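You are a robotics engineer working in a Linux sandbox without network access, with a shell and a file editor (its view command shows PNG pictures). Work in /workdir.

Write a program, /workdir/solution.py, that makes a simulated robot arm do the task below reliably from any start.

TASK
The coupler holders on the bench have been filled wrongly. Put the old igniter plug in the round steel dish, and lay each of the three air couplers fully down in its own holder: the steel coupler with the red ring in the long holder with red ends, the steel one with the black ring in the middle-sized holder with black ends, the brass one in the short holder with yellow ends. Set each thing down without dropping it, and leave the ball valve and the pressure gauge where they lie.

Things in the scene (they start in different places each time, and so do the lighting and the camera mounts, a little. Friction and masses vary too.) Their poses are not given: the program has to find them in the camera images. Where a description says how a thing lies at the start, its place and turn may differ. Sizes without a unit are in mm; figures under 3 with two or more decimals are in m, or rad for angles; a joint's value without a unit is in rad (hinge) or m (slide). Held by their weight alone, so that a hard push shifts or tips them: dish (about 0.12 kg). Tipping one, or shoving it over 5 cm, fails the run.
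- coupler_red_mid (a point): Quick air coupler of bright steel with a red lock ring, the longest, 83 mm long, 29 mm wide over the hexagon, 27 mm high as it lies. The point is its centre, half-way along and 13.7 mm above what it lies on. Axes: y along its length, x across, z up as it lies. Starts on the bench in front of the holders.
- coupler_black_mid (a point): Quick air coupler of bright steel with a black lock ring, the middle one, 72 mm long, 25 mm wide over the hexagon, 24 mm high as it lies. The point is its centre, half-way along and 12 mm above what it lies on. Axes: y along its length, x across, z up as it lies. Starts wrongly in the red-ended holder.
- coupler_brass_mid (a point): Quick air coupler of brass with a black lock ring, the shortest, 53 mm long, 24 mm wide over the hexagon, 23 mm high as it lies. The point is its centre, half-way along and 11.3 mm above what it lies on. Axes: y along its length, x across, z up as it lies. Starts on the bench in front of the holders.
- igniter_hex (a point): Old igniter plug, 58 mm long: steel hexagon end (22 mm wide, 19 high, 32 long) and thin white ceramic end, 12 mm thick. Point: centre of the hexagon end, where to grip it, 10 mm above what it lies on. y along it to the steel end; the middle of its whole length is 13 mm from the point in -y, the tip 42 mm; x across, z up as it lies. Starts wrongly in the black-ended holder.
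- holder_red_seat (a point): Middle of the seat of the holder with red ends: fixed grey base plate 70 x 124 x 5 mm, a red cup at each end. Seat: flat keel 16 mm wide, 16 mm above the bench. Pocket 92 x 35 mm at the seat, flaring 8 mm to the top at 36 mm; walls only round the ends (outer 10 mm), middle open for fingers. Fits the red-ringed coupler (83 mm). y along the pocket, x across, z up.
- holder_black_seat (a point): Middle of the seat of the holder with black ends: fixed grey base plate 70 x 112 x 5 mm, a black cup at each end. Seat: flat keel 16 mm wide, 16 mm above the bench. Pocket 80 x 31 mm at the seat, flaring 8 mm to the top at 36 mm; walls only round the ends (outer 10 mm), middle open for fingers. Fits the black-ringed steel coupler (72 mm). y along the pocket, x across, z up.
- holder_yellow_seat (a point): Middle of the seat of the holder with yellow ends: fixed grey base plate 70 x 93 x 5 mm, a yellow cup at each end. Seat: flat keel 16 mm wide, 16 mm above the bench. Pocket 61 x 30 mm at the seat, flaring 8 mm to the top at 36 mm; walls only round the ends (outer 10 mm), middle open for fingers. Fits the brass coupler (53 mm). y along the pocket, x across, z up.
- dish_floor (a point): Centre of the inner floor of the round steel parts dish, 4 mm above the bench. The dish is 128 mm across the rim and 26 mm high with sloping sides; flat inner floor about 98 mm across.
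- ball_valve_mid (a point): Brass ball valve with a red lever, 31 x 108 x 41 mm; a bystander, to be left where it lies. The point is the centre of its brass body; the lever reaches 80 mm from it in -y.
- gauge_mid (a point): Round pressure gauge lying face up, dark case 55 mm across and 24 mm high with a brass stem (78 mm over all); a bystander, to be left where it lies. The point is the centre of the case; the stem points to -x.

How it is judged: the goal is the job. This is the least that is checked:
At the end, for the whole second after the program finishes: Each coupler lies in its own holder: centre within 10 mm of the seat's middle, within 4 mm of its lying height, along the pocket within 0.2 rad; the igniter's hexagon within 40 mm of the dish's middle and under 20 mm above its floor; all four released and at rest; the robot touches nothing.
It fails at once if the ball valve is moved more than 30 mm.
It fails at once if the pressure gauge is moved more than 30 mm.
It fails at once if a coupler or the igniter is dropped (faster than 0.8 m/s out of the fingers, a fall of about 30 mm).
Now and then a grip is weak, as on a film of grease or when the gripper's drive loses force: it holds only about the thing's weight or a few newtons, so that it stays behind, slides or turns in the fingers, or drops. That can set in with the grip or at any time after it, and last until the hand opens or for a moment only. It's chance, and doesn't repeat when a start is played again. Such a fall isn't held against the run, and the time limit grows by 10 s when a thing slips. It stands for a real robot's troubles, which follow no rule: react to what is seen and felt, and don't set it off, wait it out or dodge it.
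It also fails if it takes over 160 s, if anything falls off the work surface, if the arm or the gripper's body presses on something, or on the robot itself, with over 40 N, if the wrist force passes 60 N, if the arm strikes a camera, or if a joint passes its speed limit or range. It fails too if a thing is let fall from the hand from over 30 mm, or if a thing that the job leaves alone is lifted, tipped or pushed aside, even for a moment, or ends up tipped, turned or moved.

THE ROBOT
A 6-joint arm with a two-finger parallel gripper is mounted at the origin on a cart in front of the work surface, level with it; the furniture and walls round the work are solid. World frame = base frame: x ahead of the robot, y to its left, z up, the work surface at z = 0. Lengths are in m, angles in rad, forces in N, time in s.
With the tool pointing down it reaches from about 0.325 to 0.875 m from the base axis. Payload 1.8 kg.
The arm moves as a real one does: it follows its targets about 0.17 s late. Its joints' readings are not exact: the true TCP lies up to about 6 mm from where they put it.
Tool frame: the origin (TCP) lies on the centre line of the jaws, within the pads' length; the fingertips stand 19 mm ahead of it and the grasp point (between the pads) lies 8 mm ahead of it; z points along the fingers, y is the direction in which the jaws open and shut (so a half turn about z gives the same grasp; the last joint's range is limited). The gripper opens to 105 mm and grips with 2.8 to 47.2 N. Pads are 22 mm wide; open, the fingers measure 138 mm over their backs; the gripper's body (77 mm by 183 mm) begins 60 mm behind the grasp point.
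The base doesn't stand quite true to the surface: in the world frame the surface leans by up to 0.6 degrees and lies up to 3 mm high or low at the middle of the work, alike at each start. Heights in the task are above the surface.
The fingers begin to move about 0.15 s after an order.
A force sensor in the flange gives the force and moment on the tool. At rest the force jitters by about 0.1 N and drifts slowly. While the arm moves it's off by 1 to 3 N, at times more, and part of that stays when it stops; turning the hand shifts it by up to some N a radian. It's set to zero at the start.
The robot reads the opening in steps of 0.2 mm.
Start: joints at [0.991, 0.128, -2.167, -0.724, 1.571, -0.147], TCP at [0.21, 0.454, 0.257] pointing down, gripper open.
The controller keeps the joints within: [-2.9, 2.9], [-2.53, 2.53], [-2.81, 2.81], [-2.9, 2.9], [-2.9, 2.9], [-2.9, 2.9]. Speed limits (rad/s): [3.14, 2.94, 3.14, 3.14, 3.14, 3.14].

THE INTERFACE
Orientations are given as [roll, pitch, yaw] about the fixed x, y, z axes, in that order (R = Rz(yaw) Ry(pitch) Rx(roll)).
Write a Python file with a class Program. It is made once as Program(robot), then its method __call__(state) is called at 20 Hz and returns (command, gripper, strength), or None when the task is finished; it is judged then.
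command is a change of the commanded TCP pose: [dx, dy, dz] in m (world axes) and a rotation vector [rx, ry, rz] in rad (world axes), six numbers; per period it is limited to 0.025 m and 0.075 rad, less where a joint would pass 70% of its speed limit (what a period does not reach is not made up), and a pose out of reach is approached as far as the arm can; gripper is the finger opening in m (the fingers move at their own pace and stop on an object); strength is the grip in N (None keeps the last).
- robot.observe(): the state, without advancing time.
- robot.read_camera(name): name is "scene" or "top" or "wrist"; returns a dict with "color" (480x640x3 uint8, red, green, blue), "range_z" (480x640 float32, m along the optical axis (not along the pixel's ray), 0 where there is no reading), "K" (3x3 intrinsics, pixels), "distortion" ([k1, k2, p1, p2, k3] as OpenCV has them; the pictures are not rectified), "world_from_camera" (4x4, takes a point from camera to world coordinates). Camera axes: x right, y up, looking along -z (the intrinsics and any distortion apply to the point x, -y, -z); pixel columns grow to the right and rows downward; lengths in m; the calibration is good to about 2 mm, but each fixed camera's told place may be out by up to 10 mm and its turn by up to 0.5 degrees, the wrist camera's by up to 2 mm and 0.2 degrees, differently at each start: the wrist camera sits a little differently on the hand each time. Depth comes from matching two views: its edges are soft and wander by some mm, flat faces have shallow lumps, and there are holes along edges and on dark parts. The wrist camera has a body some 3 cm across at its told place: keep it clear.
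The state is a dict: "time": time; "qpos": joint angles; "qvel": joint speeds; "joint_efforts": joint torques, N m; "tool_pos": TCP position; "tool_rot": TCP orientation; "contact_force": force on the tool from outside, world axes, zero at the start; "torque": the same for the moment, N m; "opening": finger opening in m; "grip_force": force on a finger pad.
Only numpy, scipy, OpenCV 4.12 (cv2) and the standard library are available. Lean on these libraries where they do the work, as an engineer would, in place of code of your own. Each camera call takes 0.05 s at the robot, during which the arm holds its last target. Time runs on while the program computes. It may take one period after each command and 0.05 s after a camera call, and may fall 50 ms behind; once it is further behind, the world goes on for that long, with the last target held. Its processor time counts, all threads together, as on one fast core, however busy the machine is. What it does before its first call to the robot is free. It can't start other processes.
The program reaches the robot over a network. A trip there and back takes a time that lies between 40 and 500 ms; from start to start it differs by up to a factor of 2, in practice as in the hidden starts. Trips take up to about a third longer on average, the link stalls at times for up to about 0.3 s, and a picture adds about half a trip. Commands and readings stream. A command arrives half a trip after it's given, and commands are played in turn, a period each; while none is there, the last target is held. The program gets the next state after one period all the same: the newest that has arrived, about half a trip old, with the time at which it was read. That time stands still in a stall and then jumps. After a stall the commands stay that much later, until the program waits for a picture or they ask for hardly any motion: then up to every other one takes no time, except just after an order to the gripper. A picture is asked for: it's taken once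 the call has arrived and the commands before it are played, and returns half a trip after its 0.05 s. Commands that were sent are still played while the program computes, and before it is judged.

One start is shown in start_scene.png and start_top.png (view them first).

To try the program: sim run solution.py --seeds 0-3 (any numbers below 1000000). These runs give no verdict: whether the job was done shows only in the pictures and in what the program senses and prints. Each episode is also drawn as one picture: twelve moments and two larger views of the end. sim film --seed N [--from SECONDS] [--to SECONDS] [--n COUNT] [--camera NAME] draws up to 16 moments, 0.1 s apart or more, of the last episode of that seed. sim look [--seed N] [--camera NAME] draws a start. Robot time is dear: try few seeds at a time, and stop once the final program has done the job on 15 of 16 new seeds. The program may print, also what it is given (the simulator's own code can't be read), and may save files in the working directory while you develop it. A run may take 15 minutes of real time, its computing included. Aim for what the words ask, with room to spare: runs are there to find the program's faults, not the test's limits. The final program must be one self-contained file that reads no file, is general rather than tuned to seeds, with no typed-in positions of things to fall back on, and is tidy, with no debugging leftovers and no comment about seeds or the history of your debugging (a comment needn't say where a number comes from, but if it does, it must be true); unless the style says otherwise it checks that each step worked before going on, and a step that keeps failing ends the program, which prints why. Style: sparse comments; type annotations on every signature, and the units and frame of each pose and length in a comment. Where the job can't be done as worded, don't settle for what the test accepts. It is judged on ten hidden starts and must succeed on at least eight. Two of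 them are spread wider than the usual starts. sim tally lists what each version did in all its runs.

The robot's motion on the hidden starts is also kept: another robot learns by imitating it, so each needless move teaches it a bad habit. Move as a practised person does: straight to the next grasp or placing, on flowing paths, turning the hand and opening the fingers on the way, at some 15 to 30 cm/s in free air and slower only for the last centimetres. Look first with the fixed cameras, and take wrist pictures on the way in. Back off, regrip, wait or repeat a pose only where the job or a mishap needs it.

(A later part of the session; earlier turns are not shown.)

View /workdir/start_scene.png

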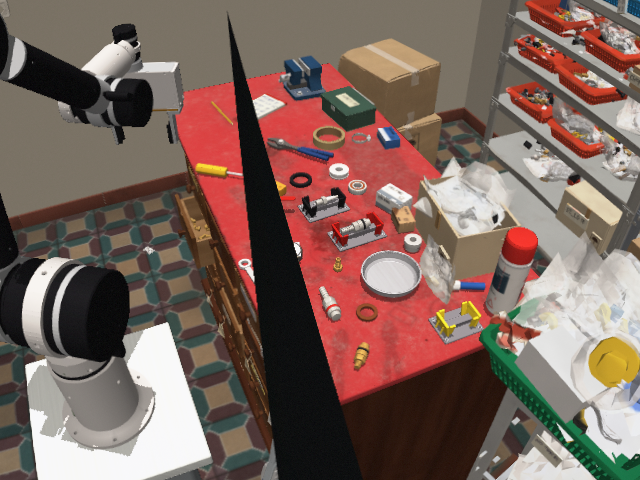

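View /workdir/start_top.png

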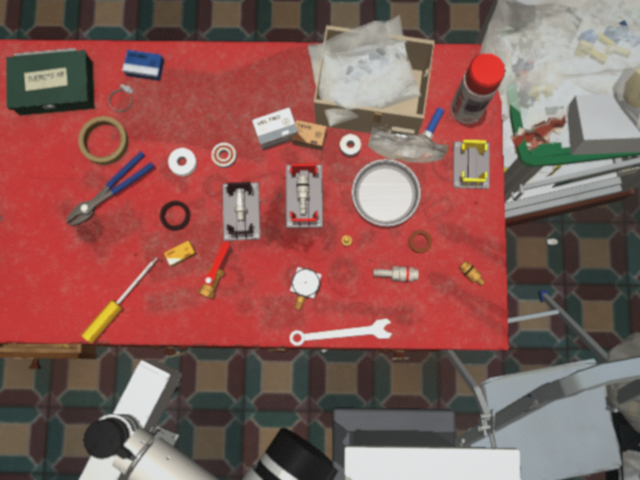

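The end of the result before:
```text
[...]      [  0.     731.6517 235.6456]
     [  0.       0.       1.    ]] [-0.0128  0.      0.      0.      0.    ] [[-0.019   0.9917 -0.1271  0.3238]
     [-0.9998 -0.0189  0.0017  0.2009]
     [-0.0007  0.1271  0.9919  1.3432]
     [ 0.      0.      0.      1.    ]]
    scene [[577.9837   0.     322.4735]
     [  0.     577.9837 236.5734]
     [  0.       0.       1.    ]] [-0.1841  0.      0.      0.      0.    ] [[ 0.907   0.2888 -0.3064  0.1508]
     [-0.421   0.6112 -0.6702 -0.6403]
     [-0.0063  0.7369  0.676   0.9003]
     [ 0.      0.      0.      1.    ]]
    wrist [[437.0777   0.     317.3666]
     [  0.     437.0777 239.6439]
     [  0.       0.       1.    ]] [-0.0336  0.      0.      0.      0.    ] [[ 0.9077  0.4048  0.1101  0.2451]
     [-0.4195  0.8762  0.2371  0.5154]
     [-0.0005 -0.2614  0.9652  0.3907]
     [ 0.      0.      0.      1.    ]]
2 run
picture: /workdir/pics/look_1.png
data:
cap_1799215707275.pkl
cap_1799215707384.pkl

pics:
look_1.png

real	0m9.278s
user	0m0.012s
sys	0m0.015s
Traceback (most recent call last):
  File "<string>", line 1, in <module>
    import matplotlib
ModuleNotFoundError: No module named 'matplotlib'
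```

```bash
cd /workdir; for s in 3 4 5 6 7 8 9 10 11 12 13; do sim look --seed $s --camera top; done; ls pics; python3 -c "
import cv2,numpy as np
im=[cv2.imread(f'pics/look_{i}.png') for i in range(1,13)]
print(im[0].shape)
for k in range(2):
  cv2.imwrite(f'm{k}.png',np.vstack([np.hstack([i[:400] for i in im[6*k+2*r:6*k+2*r+2]]) for r in range(3)]))
"
```

View /workdir/m0.png

View /workdir/m1.png

```text
picture: /workdir/pics/look_2.png
picture: /workdir/pics/look_3.png
picture: /workdir/pics/look_4.png
picture: /workdir/pics/look_5.png
picture: /workdir/pics/look_6.png
picture: /workdir/pics/look_7.png
picture: /workdir/pics/look_8.png
picture: /workdir/pics/look_9.png
picture: /workdir/pics/look_10.png
picture: /workdir/pics/look_11.png
picture: /workdir/pics/look_12.png
look_1.png
look_10.png
look_11.png
look_12.png
look_2.png
look_3.png
look_4.png
look_5.png
look_6.png
look_7.png
look_8.png
look_9.png
(480, 640, 3)
```

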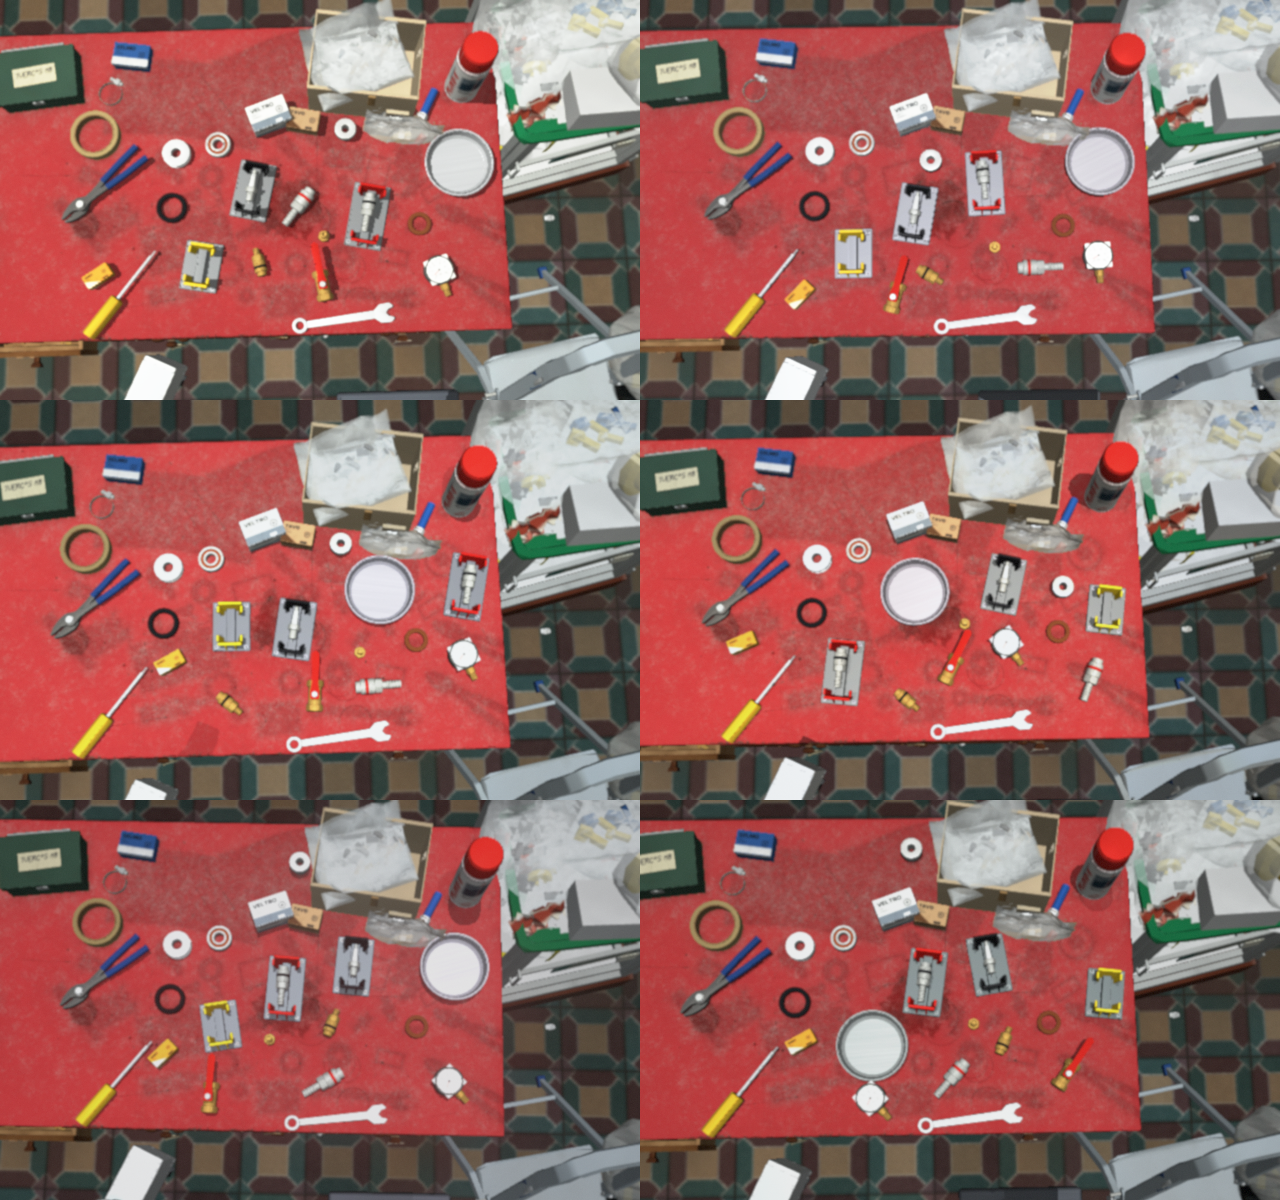

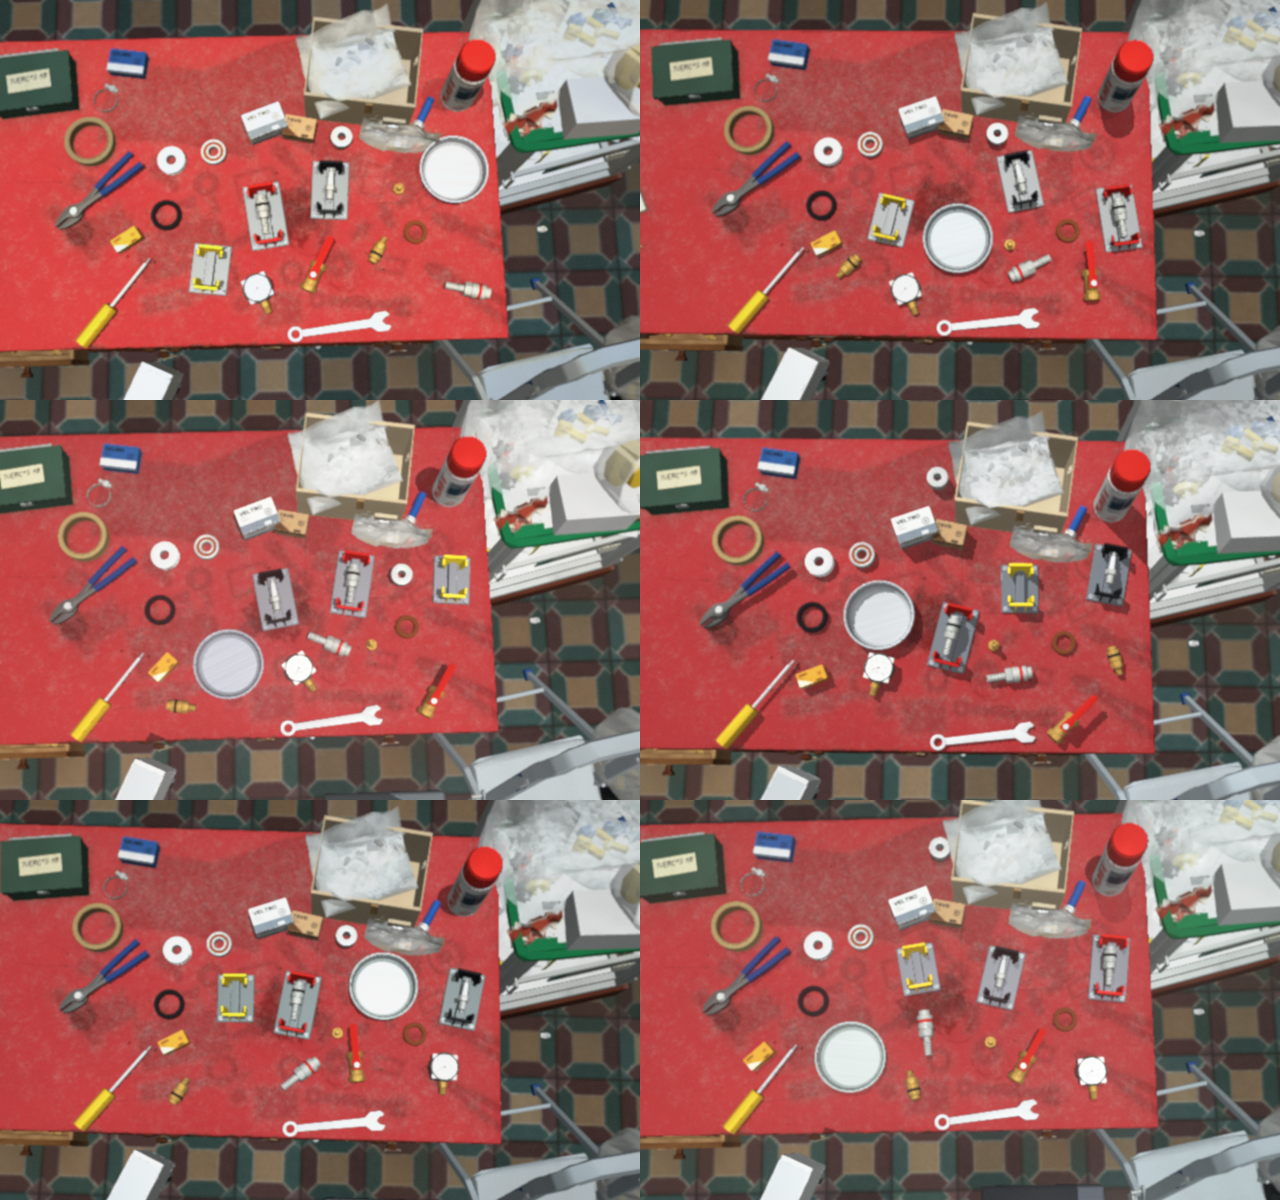

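```bash
cd /workdir; cat > util.py <<'E'
import numpy as np, cv2, pickle, glob
def cloud(f):
    K=f['K'];v,u=np.mgrid[:480,:640]
    n=cv2.undistortPoints(np.stack([u,v],-1).reshape(-1,1,2).astype(np.float32),K,np.array(f['distortion'])).reshape(480,640,2)
    z=f['range_z'];p=np.stack([n[...,0]*z,-n[...,1]*z,-z],-1);T=f['world_from_camera']
    return p@T[:3,:3].T+T[:3,3]
def hm(h,valid,lo=-0.005,hi=0.045):
    c=cv2.applyColorMap(np.clip((h-lo)/(hi-lo)*255,0,255).astype(np.uint8),cv2.COLORMAP_TURBO);c[~valid]=0;return c
E
python3 -c "
from util import *
out=[]
for fn in sorted(glob.glob('data/cap*')):
  d=pickle.load(open(fn,'rb'));f=d['top'];P=cloud(f)
  a=f['color'][...,::-1];b=hm(P[...,2],f['range_z']>0)
  out.append(np.hstack([cv2.resize(x[30:360,150:530],None,fx=2.5,fy=2.5,interpolation=cv2.INTER_CUBIC) for x in (a,b)]))
  for uv in [(160,330),(500,330),(160,50),(485,72),(370,100),(400,145),(275,125),(560,140),(600,110)]: print(uv,P[uv[1],uv[0]])
cv2.imwrite('a.png',np.vstack(out))
f=d['scene'];g=d['wrist']
cv2.imwrite('b.png',np.vstack([np.hstack([f['color'][...,::-1],hm(cloud(f)[...,2],f['range_z']>0)]),np.hstack([g['color'][...,::-1],hm(g['range_z'],g['range_z']>0,0,0.5)])]))
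"
```

View /workdir/a.png

View /workdir/b.png

```text
(160, 330) [0.36053137 0.5134149  0.0046213 ]
(500, 330) [ 3.60475601e-01 -1.08789139e-01  2.74979209e-04]
(160, 50) [0.89022797 0.52686878 0.02584975]
(485, 72) [ 0.78130403 -0.05424214  0.1914497 ]
(370, 100) [0.75439589 0.13347182 0.12930448]
(400, 145) [0.70563764 0.07075072 0.01594178]
(275, 125) [0.73767284 0.30476602 0.03853286]
(560, 140) [ 0.72149381 -0.23820392 -0.00488175]
(600, 110) [ 0.73404628 -0.26330124  0.13684103]
(160, 330) [0.32383641 0.20089083 1.34319256]
(500, 330) [0.32383641 0.20089083 1.34319256]
(160, 50) [ 0.86540344  0.51193778 -0.01183855]
(485, 72) [0.32383641 0.20089083 1.34319256]
(370, 100) [0.73170346 0.1142941  0.06885101]
(400, 145) [0.65984809 0.05782725 0.02111847]
(275, 125) [ 0.70952955  0.29052716 -0.00386743]
(560, 140) [0.32383641 0.20089083 1.34319256]
(600, 110) [ 0.68830771 -0.27639907  0.12655004]
```

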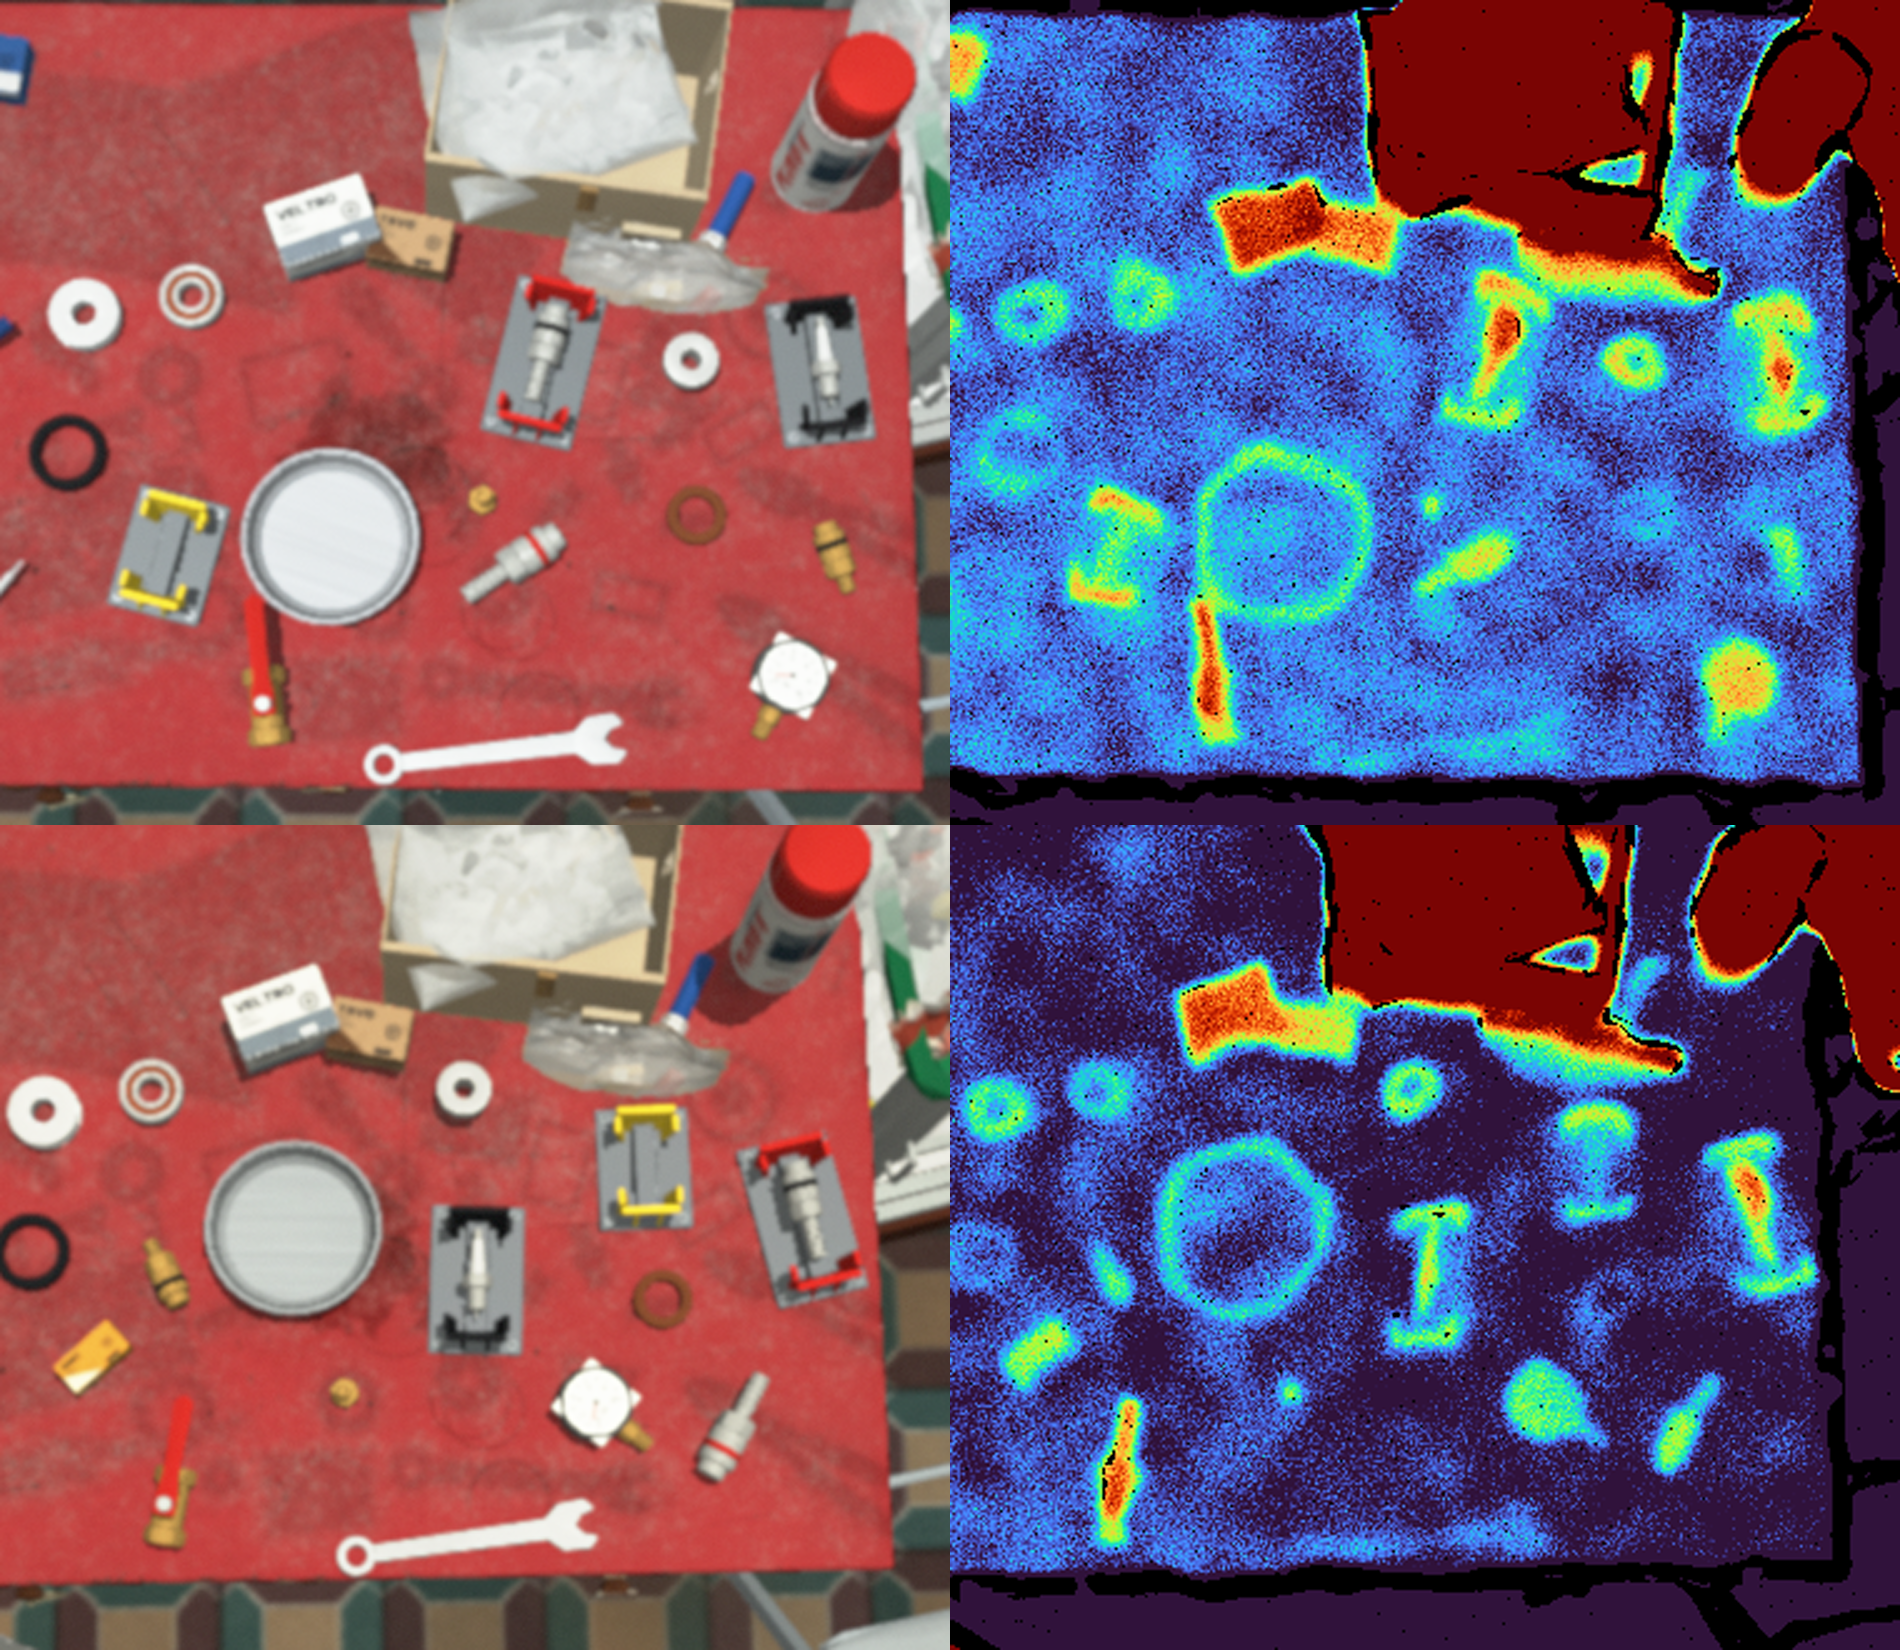

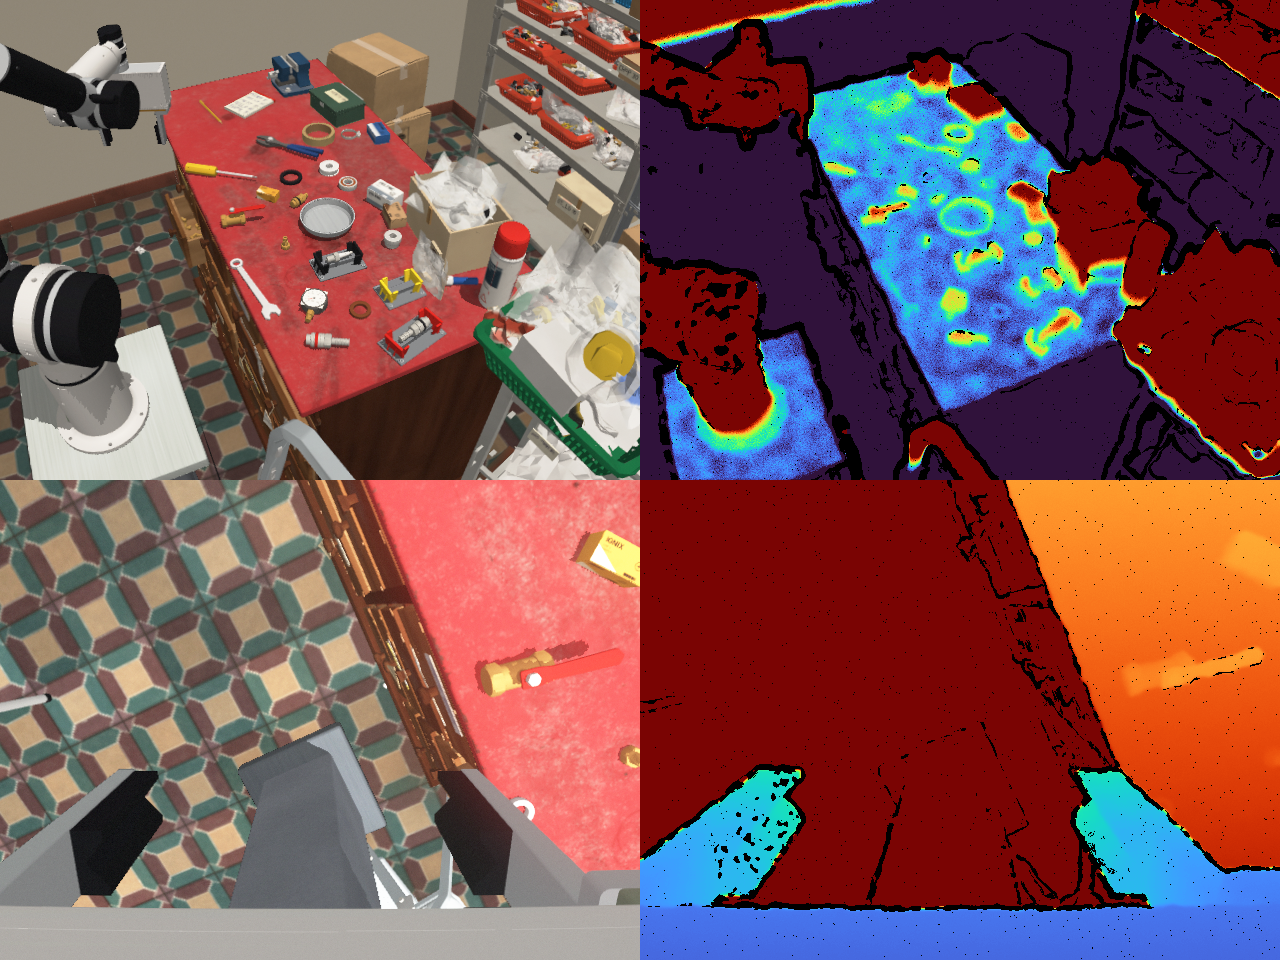

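```bash
cd /workdir; python3 -c "
from util import *
d=pickle.load(open(sorted(glob.glob('data/cap*'))[0],'rb'));P=cloud(d['top'])
for n,(u,v) in dict(y=(168,555),d=(330,535),r=(545,360),k=(820,370),cr=(513,563),cb=(835,555)).items(): print(n,np.median(P[int(v/2.5+30)-1:int(v/2.5+30)+2,int(u/2.5+150)-1:int(u/2.5+150)+2].reshape(-1,3),0))
"
cat > cap2.py <<'E'
import numpy as np, pickle, cv2
from scipy.spatial.transform import Rotation as R
class Program:
    def __init__(s, robot):
        s.r=robot; s.g=s.run(); s.log=[]; s.pics=[]; s.o=0.105
    def __call__(s, st):
        s.st=st
        c=next(s.g,None)
        s.log.append((st,s.p.copy(),s.o))
        if c is None: pickle.dump((s.log,s.pics),open('data/survey.pkl','wb')); return None
        return c,s.o,20
    def go(s,q):
        a=s.p.copy();q=np.array(q);n=int(max(np.linalg.norm((q-a)[:3])/0.15,abs(q[3]-a[3])/0.7,0.6)*20)
        for i in range(1,n+1):
            t=i/n;p=a+(q-a)*(3*t*t-2*t**3);d=p-s.p;s.p=p
            yield [*d[:3],0,0,d[3]]
    def wait(s,n):
        for i in range(n): yield [0]*6
    def pic(s,n):
        f=s.r.read_camera('wrist');s.pics.append((n,f,s.r.observe(),s.p.copy()))
    def run(s):
        s.p=np.r_[s.st['tool_pos'],s.st['tool_rot'][2]]
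        f=s.r.read_camera('top')
        def at(u,v):
            u=u/2.5+150;v=v/2.5+30;K=f['K'];T=f['world_from_camera'];d=T[:3,:3]@[(u-K[0,2])/K[0,0],-(v-K[1,2])/K[1,1],-1]
            return (T[:3,3]+d*(0.02-T[2,3])/d[2])[:2]
        for n,uv,yaw in [('y',(168,555),-0.28),('d',(330,535),0),('r',(545,360),-.24),('k',(820,370),.14),('cb',(835,555),.3),('cr',(513,563),-.95)]:
            x,y=at(*uv)
            s.o=0.06
            yield from s.go([x,y,0.11,yaw]); s.pic(n+'_moving')
            yield from s.wait(6); s.pic(n)
            if n in('r','k','cb','cr'):
                yield from s.go([x,y,0.075 if len(n)==1 else 0.055,yaw]);yield from s.wait(6); s.pic(n+'_low')
                yield from s.go([x,y,0.11,yaw])
        s.o=0.025
        yield from s.wait(25); s.pic('closed')
E
sim run cap2.py --seeds 0; python3 -c "
from util import *
np.set_printoptions(precision=4,suppress=True,linewidth=200)
log,pics=pickle.load(open('data/survey.pkl','rb'))
for n,f,st,p in pics: print(n,st['time'],p,st['tool_pos']-p[:3],st['tool_rot'],f['world_from_camera'][:3,3],st['contact_force'],list(f.keys())[5:])
for st,p,o in log[:70:2]+log[-26:]: print(st['time'],p,st['tool_pos'],st['opening'],o,st['contact_force'])
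S=[(n,f) for n,f,_,_ in pics if n in('y','d','r','k','cb','cr')]
t=[np.hstack([f['color'][...,::-1],hm(cloud(f)[...,2],f['range_z']>0)]) for n,f in S]
cv2.imwrite('a.png',np.vstack(t[:3]));cv2.imwrite('b.png',np.vstack(t[3:]))
"
```

View /workdir/a.png

View /workdir/b.png

```text
y [0.50308391 0.41105908 0.01441152]
d [0.5186865  0.29169877 0.0079861 ]
r [0.64589015 0.13228138 0.02959469]
k [ 0.63863965 -0.07101356  0.03041393]
cr [0.49673269 0.15705168 0.02268645]
cb [ 0.50257668 -0.08065471  0.01645828]
seed 0: ran (26.17 s, 0.06 s of it while the program computed)
  peaks (forces smoothed over 0.04 s; joint_speed as a share of its limit): {'wrist_N': 1.26, 'joint_speed': 0.47}
seed 0 drawn, picture: /workdir/pics/film_3_0.png
1 run
y_moving 2.9333 [ 0.5022  0.4096  0.11   -0.28  ] [-0.0008  0.0001  0.0004] [ 3.1411  0.0005 -0.2761] [0.5631 0.3861 0.245 ] [ 6.5028 -7.6017 -0.223 ] []
y 3.575 [ 0.5022  0.4096  0.11   -0.28  ] [0.0006 0.0008 0.0017] [-3.1397 -0.0017 -0.2798] [0.5689 0.3846 0.2461] [ 6.0976 -7.7388 -0.2869] []
d_moving 4.8417 [0.517  0.2909 0.11   0.    ] [ 0.0009  0.0016 -0.0032] [ 3.138   0.0085 -0.0088] [0.5888 0.2957 0.2395] [ 6.0538 -5.5605 -0.0656] []
d 5.55 [0.517  0.2909 0.11   0.    ] [0.0002 0.0007 0.0008] [3.1415 0.0002 0.0004] [0.5881 0.2853 0.2449] [ 6.0312 -5.8061  0.2228] []
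r_moving 7.3167 [ 0.6487  0.1317  0.11   -0.24  ] [-0.0009  0.0015  0.0006] [ 3.1415  0.0001 -0.2385] [0.7106 0.1167 0.245 ] [ 6.4128 -7.662  -0.1417] []
r 8.0417 [ 0.6487  0.1317  0.11   -0.24  ] [0.0003 0.0008 0.0012] [-3.1414 -0.0004 -0.2394] [0.7163 0.1096 0.2455] [ 6.1277 -7.141  -0.2283] []
r_low 9.325 [ 0.6487  0.1317  0.075  -0.24  ] [ 0.0012 -0.0001  0.0015] [-3.1411 -0.0014 -0.241 ] [0.7177 0.1086 0.2115] [ 6.2566 -7.287   0.1707] []
k_moving 11.7083 [ 0.641 -0.073  0.11   0.14 ] [-0.0014  0.0041 -0.0003] [-3.139   0.007   0.1377] [ 0.7126 -0.058   0.2435] [ 5.5858 -4.7177 -0.1116] []
k 12.3917 [ 0.641 -0.073  0.11   0.14 ] [-0.0004  0.0007  0.0011] [-3.1414  0.0006  0.1401] [ 0.7118 -0.0687  0.2453] [ 5.9555 -4.2351 -0.1197] []
k_low 13.6333 [ 0.641 -0.073  0.075  0.14 ] [0.0014 0.0002 0.0017] [ 3.1407 -0.0023  0.14  ] [ 0.7137 -0.0693  0.2116] [ 5.3777 -4.5652  0.0018] []
cb_moving 15.5917 [ 0.5021 -0.0796  0.11    0.3   ] [0.002  0.0004 0.0006] [-3.1394  0.0033  0.2961] [ 0.5863 -0.0652  0.2438] [ 5.1246 -3.8403  0.2274] []
cb 16.25 [ 0.5021 -0.0796  0.11    0.3   ] [0.0002 0.0006 0.0005] [-3.1411  0.0007  0.3002] [ 0.572  -0.0642  0.2448] [ 5.5902 -3.2345 -0.2692] []
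cb_low 17.5333 [ 0.5021 -0.0796  0.055   0.3   ] [-0.0002  0.0007  0.002 ] [ 3.1411 -0.0007  0.3001] [ 0.5713 -0.064   0.191 ] [ 5.0983 -3.8043 -0.4726] []
cr_moving 20.3667 [ 0.4962  0.1566  0.11   -0.95  ] [ 0.0023 -0.0047  0.0038] [-3.1364 -0.0026 -0.9514] [0.5361 0.0842 0.2489] [  4.2383 -13.1819   0.5783] []
cr 21.1 [ 0.4962  0.1566  0.11   -0.95  ] [0.0003 0.0004 0.0009] [-3.1415 -0.0001 -0.95  ] [0.5326 0.0955 0.2453] [  4.3536 -12.3988   0.3896] []
cr_low 22.425 [ 0.4962  0.1566  0.055  -0.95  ] [0.0013 0.0006 0.0014] [-3.1402 -0.0007 -0.95  ] [0.5332 0.0957 0.1901] [  4.753  -12.1594   0.3221] []
closed 24.6833 [ 0.4962  0.1566  0.11   -0.95  ] [0.0004 0.0005 0.0011] [-3.1411 -0.0003 -0.95  ] [0.5326 0.0956 0.2454] [  4.5887 -12.4092  -0.2091] []
0.0 [0.2099 0.4534 0.2564 1.1359] [0.2094 0.4535 0.2566] 0.105324 0.06 [0. 0. 0.]
0.3583 [0.2133 0.4529 0.2546 1.1191] [0.2094 0.4535 0.2566] 0.105324 0.06 [ 0.0506 -0.5715  0.0218]
0.45 [0.2199 0.4519 0.2514 1.0873] [0.2094 0.4535 0.2566] 0.105324 0.06 [ 0.1923 -0.0429  0.1674]
0.5417 [0.2293 0.4505 0.2466 1.0418] [0.2094 0.4535 0.2566] 0.105324 0.06 [-0.0334  0.0981  0.0042]
0.6583 [0.2412 0.4487 0.2407 0.9843] [0.2094 0.4534 0.2566] 0.105324 0.06 [-0.184   0.015  -0.0049]
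0.7667 [0.2552 0.4466 0.2337 0.9165] [0.2098 0.4533 0.2565] 0.092058 0.06 [-1.0113 -0.0105  0.3922]
0.8583 [0.271  0.4442 0.2258 0.8398] [0.214  0.4532 0.2555] 0.075375 0.06 [-0.0126 -0.9019  0.5073]
0.975 [0.2883 0.4416 0.2171 0.756 ] [0.2235 0.4516 0.2502] 0.061506000000000005 0.06 [-0.4587 -0.0257 -0.1757]
1.0583 [0.3068 0.4389 0.2079 0.6666] [0.232  0.4499 0.2449] 0.0603 0.06 [0.1769 0.4287 0.0331]
1.15 [0.3261 0.436  0.1982 0.5731] [0.2427 0.4474 0.2382] 0.060099 0.06 [ 1.1398 -0.3952 -0.2521]
1.225 [0.3458 0.433  0.1883 0.4773] [0.253  0.4457 0.2328] 0.060099 0.06 [ 1.4865 -0.4805  0.1505]
1.375 [0.3658 0.43   0.1783 0.3807] [0.2768 0.4423 0.2211] 0.060099 0.06 [ 2.0427  0.1667 -0.8492]
1.4833 [0.3856 0.4271 0.1684 0.2849] [0.2959 0.4395 0.2115] 0.060099 0.06 [ 2.7521 -0.8556  0.4928]
1.5583 [0.4049 0.4242 0.1587 0.1915] [0.3099 0.4375 0.2045] 0.060099 0.06 [ 2.2672 -1.0282  0.0846]
1.6417 [0.4233 0.4214 0.1495 0.102 ] [0.3259 0.4351 0.1964] 0.060099 0.06 [ 4.217  -1.9095  1.4564]
1.7667 [0.4406 0.4188 0.1408 0.0182] [0.3504 0.4314 0.184 ] 0.060099 0.06 [ 4.0067 -1.3707 -0.7378]
1.8417 [ 0.4565  0.4165  0.1329 -0.0584] [0.3653 0.4292 0.1765] 0.060099 0.06 [ 4.644  -2.9678 -0.2388]
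1.9833 [ 0.4705  0.4144  0.1259 -0.1263] [0.3929 0.425  0.1625] 0.060099 0.06 [ 5.2663 -4.3515 -0.0895]
2.0417 [ 0.4823  0.4126  0.12   -0.1837] [0.4039 0.4233 0.1568] 0.060099 0.06 [ 6.1448 -4.0868 -0.3354]
2.1417 [ 0.4917  0.4112  0.1152 -0.2292] [0.4222 0.4205 0.1475] 0.060099 0.06 [ 5.209  -4.0438  0.1552]
2.2667 [ 0.4983  0.4102  0.112  -0.2611] [0.4433 0.4172 0.1367] 0.060099 0.06 [ 5.6929 -5.295   0.5907]
2.3833 [ 0.5018  0.4097  0.1102 -0.2778] [0.4599 0.4145 0.1277] 0.060099 0.06 [ 5.8792 -6.5865 -0.8405]
2.4833 [ 0.5022  0.4096  0.11   -0.28  ] [0.4709 0.4127 0.1221] 0.060099 0.06 [ 5.6441 -6.9892 -0.4009]
2.9833 [ 0.5022  0.4096  0.11   -0.28  ] [0.5019 0.4099 0.1109] 0.060099 0.06 [ 6.3149 -7.6778  0.1989]
3.125 [ 0.5022  0.4096  0.11   -0.28  ] [0.5025 0.4103 0.1114] 0.060099 0.06 [ 6.5228 -7.4653 -0.4437]
3.1917 [ 0.5024  0.4081  0.11   -0.2764] [0.5026 0.4103 0.1115] 0.060099 0.06 [ 6.4545 -7.9852 -0.4633]
3.7333 [ 0.5037  0.3973  0.11   -0.2509] [0.5028 0.4104 0.1117] 0.060099 0.06 [ 6.26   -7.6469 -0.3816]
3.7917 [ 0.506   0.3788  0.11   -0.2074] [0.5028 0.4105 0.1117] 0.060099 0.06 [ 6.2957 -7.7012 -0.1304]
3.925 [ 0.5089  0.3562  0.11   -0.154 ] [0.5028 0.4105 0.1117] 0.060099 0.06 [ 5.845  -7.4555 -0.3512]
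3.975 [ 0.5118  0.3327  0.11   -0.0986] [0.5031 0.4101 0.1117] 0.060099 0.06 [ 6.1688 -7.7989 -0.0939]
4.125 [ 0.5144  0.3117  0.11   -0.0491] [0.5053 0.4051 0.1105] 0.060099 0.06 [ 6.6688 -7.2912  0.8628]
4.2333 [ 0.5163  0.2967  0.11   -0.0136] [0.5049 0.3902 0.1048] 0.060099 0.06 [ 6.1141 -7.5678 -0.2971]
4.2917 [0.517  0.2909 0.11   0.    ] [0.5061 0.3796 0.104 ] 0.060099 0.06 [ 5.705  -6.4087 -0.4395]
4.8917 [0.517  0.2909 0.11   0.    ] [0.5177 0.2919 0.1073] 0.060099 0.06 [ 6.1522 -5.5582 -0.4663]
4.9667 [0.517  0.2909 0.11   0.    ] [0.5174 0.2917 0.1085] 0.060099 0.06 [ 6.0641 -5.3813 -0.0617]
23.0583 [ 0.4962  0.1566  0.11   -0.95  ] [0.4964 0.157  0.0729] 0.060099 0.025 [  3.7151 -12.8736   0.4229]
23.1083 [ 0.4962  0.1566  0.11   -0.95  ] [0.497  0.1571 0.0799] 0.060099 0.025 [  3.9374 -12.0834   0.0037]
23.1583 [ 0.4962  0.1566  0.11   -0.95  ] [0.4972 0.1571 0.0866] 0.060099 0.025 [  3.7347 -11.8379   0.1431]
23.2083 [ 0.4962  0.1566  0.11   -0.95  ] [0.4972 0.1571 0.0928] 0.060099 0.025 [  4.2351 -11.8864   0.3031]
23.25 [ 0.4962  0.1566  0.11   -0.95  ] [0.4971 0.1571 0.0974] 0.060099 0.025 [  4.4045 -12.4776   0.2697]
23.3 [ 0.4962  0.1566  0.11   -0.95  ] [0.4969 0.1571 0.1022] 0.060099 0.025 [  4.6603 -12.236    0.7875]
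23.325 [ 0.4962  0.1566  0.11   -0.95  ] [0.4967 0.157  0.1042] 0.060099 0.025 [  4.3549 -12.2128   0.1804]
23.375 [ 0.4962  0.1566  0.11   -0.95  ] [0.4962 0.157  0.1072] 0.060099 0.025 [  4.4089 -12.1295   0.1337]
23.4583 [ 0.4962  0.1566  0.11   -0.95  ] [0.4956 0.1569 0.1096] 0.059697 0.025 [  4.523  -12.4011   0.5613]
23.5083 [ 0.4962  0.1566  0.11   -0.95  ] [0.4952 0.1568 0.1097] 0.054672 0.025 [  4.5153 -12.0706   0.1348]
23.5583 [ 0.4962  0.1566  0.11   -0.95  ] [0.4948 0.1567 0.1093] 0.046833 0.025 [  4.8839 -12.4251  -0.1139]
23.6083 [ 0.4962  0.1566  0.11   -0.95  ] [0.4946 0.1567 0.1091] 0.037788 0.025 [  4.6309 -12.4892  -0.3429]
23.6583 [ 0.4962  0.1566  0.11   -0.95  ] [0.4944 0.1567 0.1089] 0.029748 0.025 [  4.4227 -12.5962  -0.2671]
23.6917 [ 0.4962  0.1566  0.11   -0.95  ] [0.4944 0.1567 0.1089] 0.027336 0.025 [  4.1946 -12.8664  -0.0445]
23.7 [ 0.4962  0.1566  0.11   -0.95  ] [0.4943 0.1566 0.1089] 0.026934 0.025 [  4.4556 -12.6941   0.323 ]
23.75 [ 0.4962  0.1566  0.11   -0.95  ] [0.4943 0.1566 0.1088] 0.025728 0.025 [  4.0296 -12.4343  -0.203 ]
23.8583 [ 0.4962  0.1566  0.11   -0.95  ] [0.4948 0.1567 0.1091] 0.025125 0.025 [  4.5426 -12.5512  -0.257 ]
23.8833 [ 0.4962  0.1566  0.11   -0.95  ] [0.4951 0.1568 0.1093] 0.025125 0.025 [  4.5374 -12.4353  -0.2695]
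23.925 [ 0.4962  0.1566  0.11   -0.95  ] [0.4955 0.1568 0.1095] 0.024924 0.025 [  4.6268 -12.69    -0.3602]
23.975 [ 0.4962  0.1566  0.11   -0.95  ] [0.4957 0.1569 0.1098] 0.024924 0.025 [  4.3338 -12.7157  -0.3507]
24.05 [ 0.4962  0.1566  0.11   -0.95  ] [0.4961 0.1569 0.1104] 0.024924 0.025 [  4.5111 -12.2453  -0.5916]
24.0583 [ 0.4962  0.1566  0.11   -0.95  ] [0.4961 0.1569 0.1105] 0.024924 0.025 [  4.3781 -12.5101  -0.6017]
24.0583 [ 0.4962  0.1566  0.11   -0.95  ] [0.4961 0.1569 0.1105] 0.024924 0.025 [  4.3781 -12.5101  -0.6017]
24.0583 [ 0.4962  0.1566  0.11   -0.95  ] [0.4961 0.1569 0.1105] 0.024924 0.025 [  4.3781 -12.5101  -0.6017]
24.0583 [ 0.4962  0.1566  0.11   -0.95  ] [0.4961 0.1569 0.1105] 0.024924 0.025 [  4.3781 -12.5101  -0.6017]
24.275 [ 0.4962  0.1566  0.11   -0.95  ] [0.4965 0.157  0.111 ] 0.024924 0.025 [  4.5703 -12.5562  -0.3811]
```

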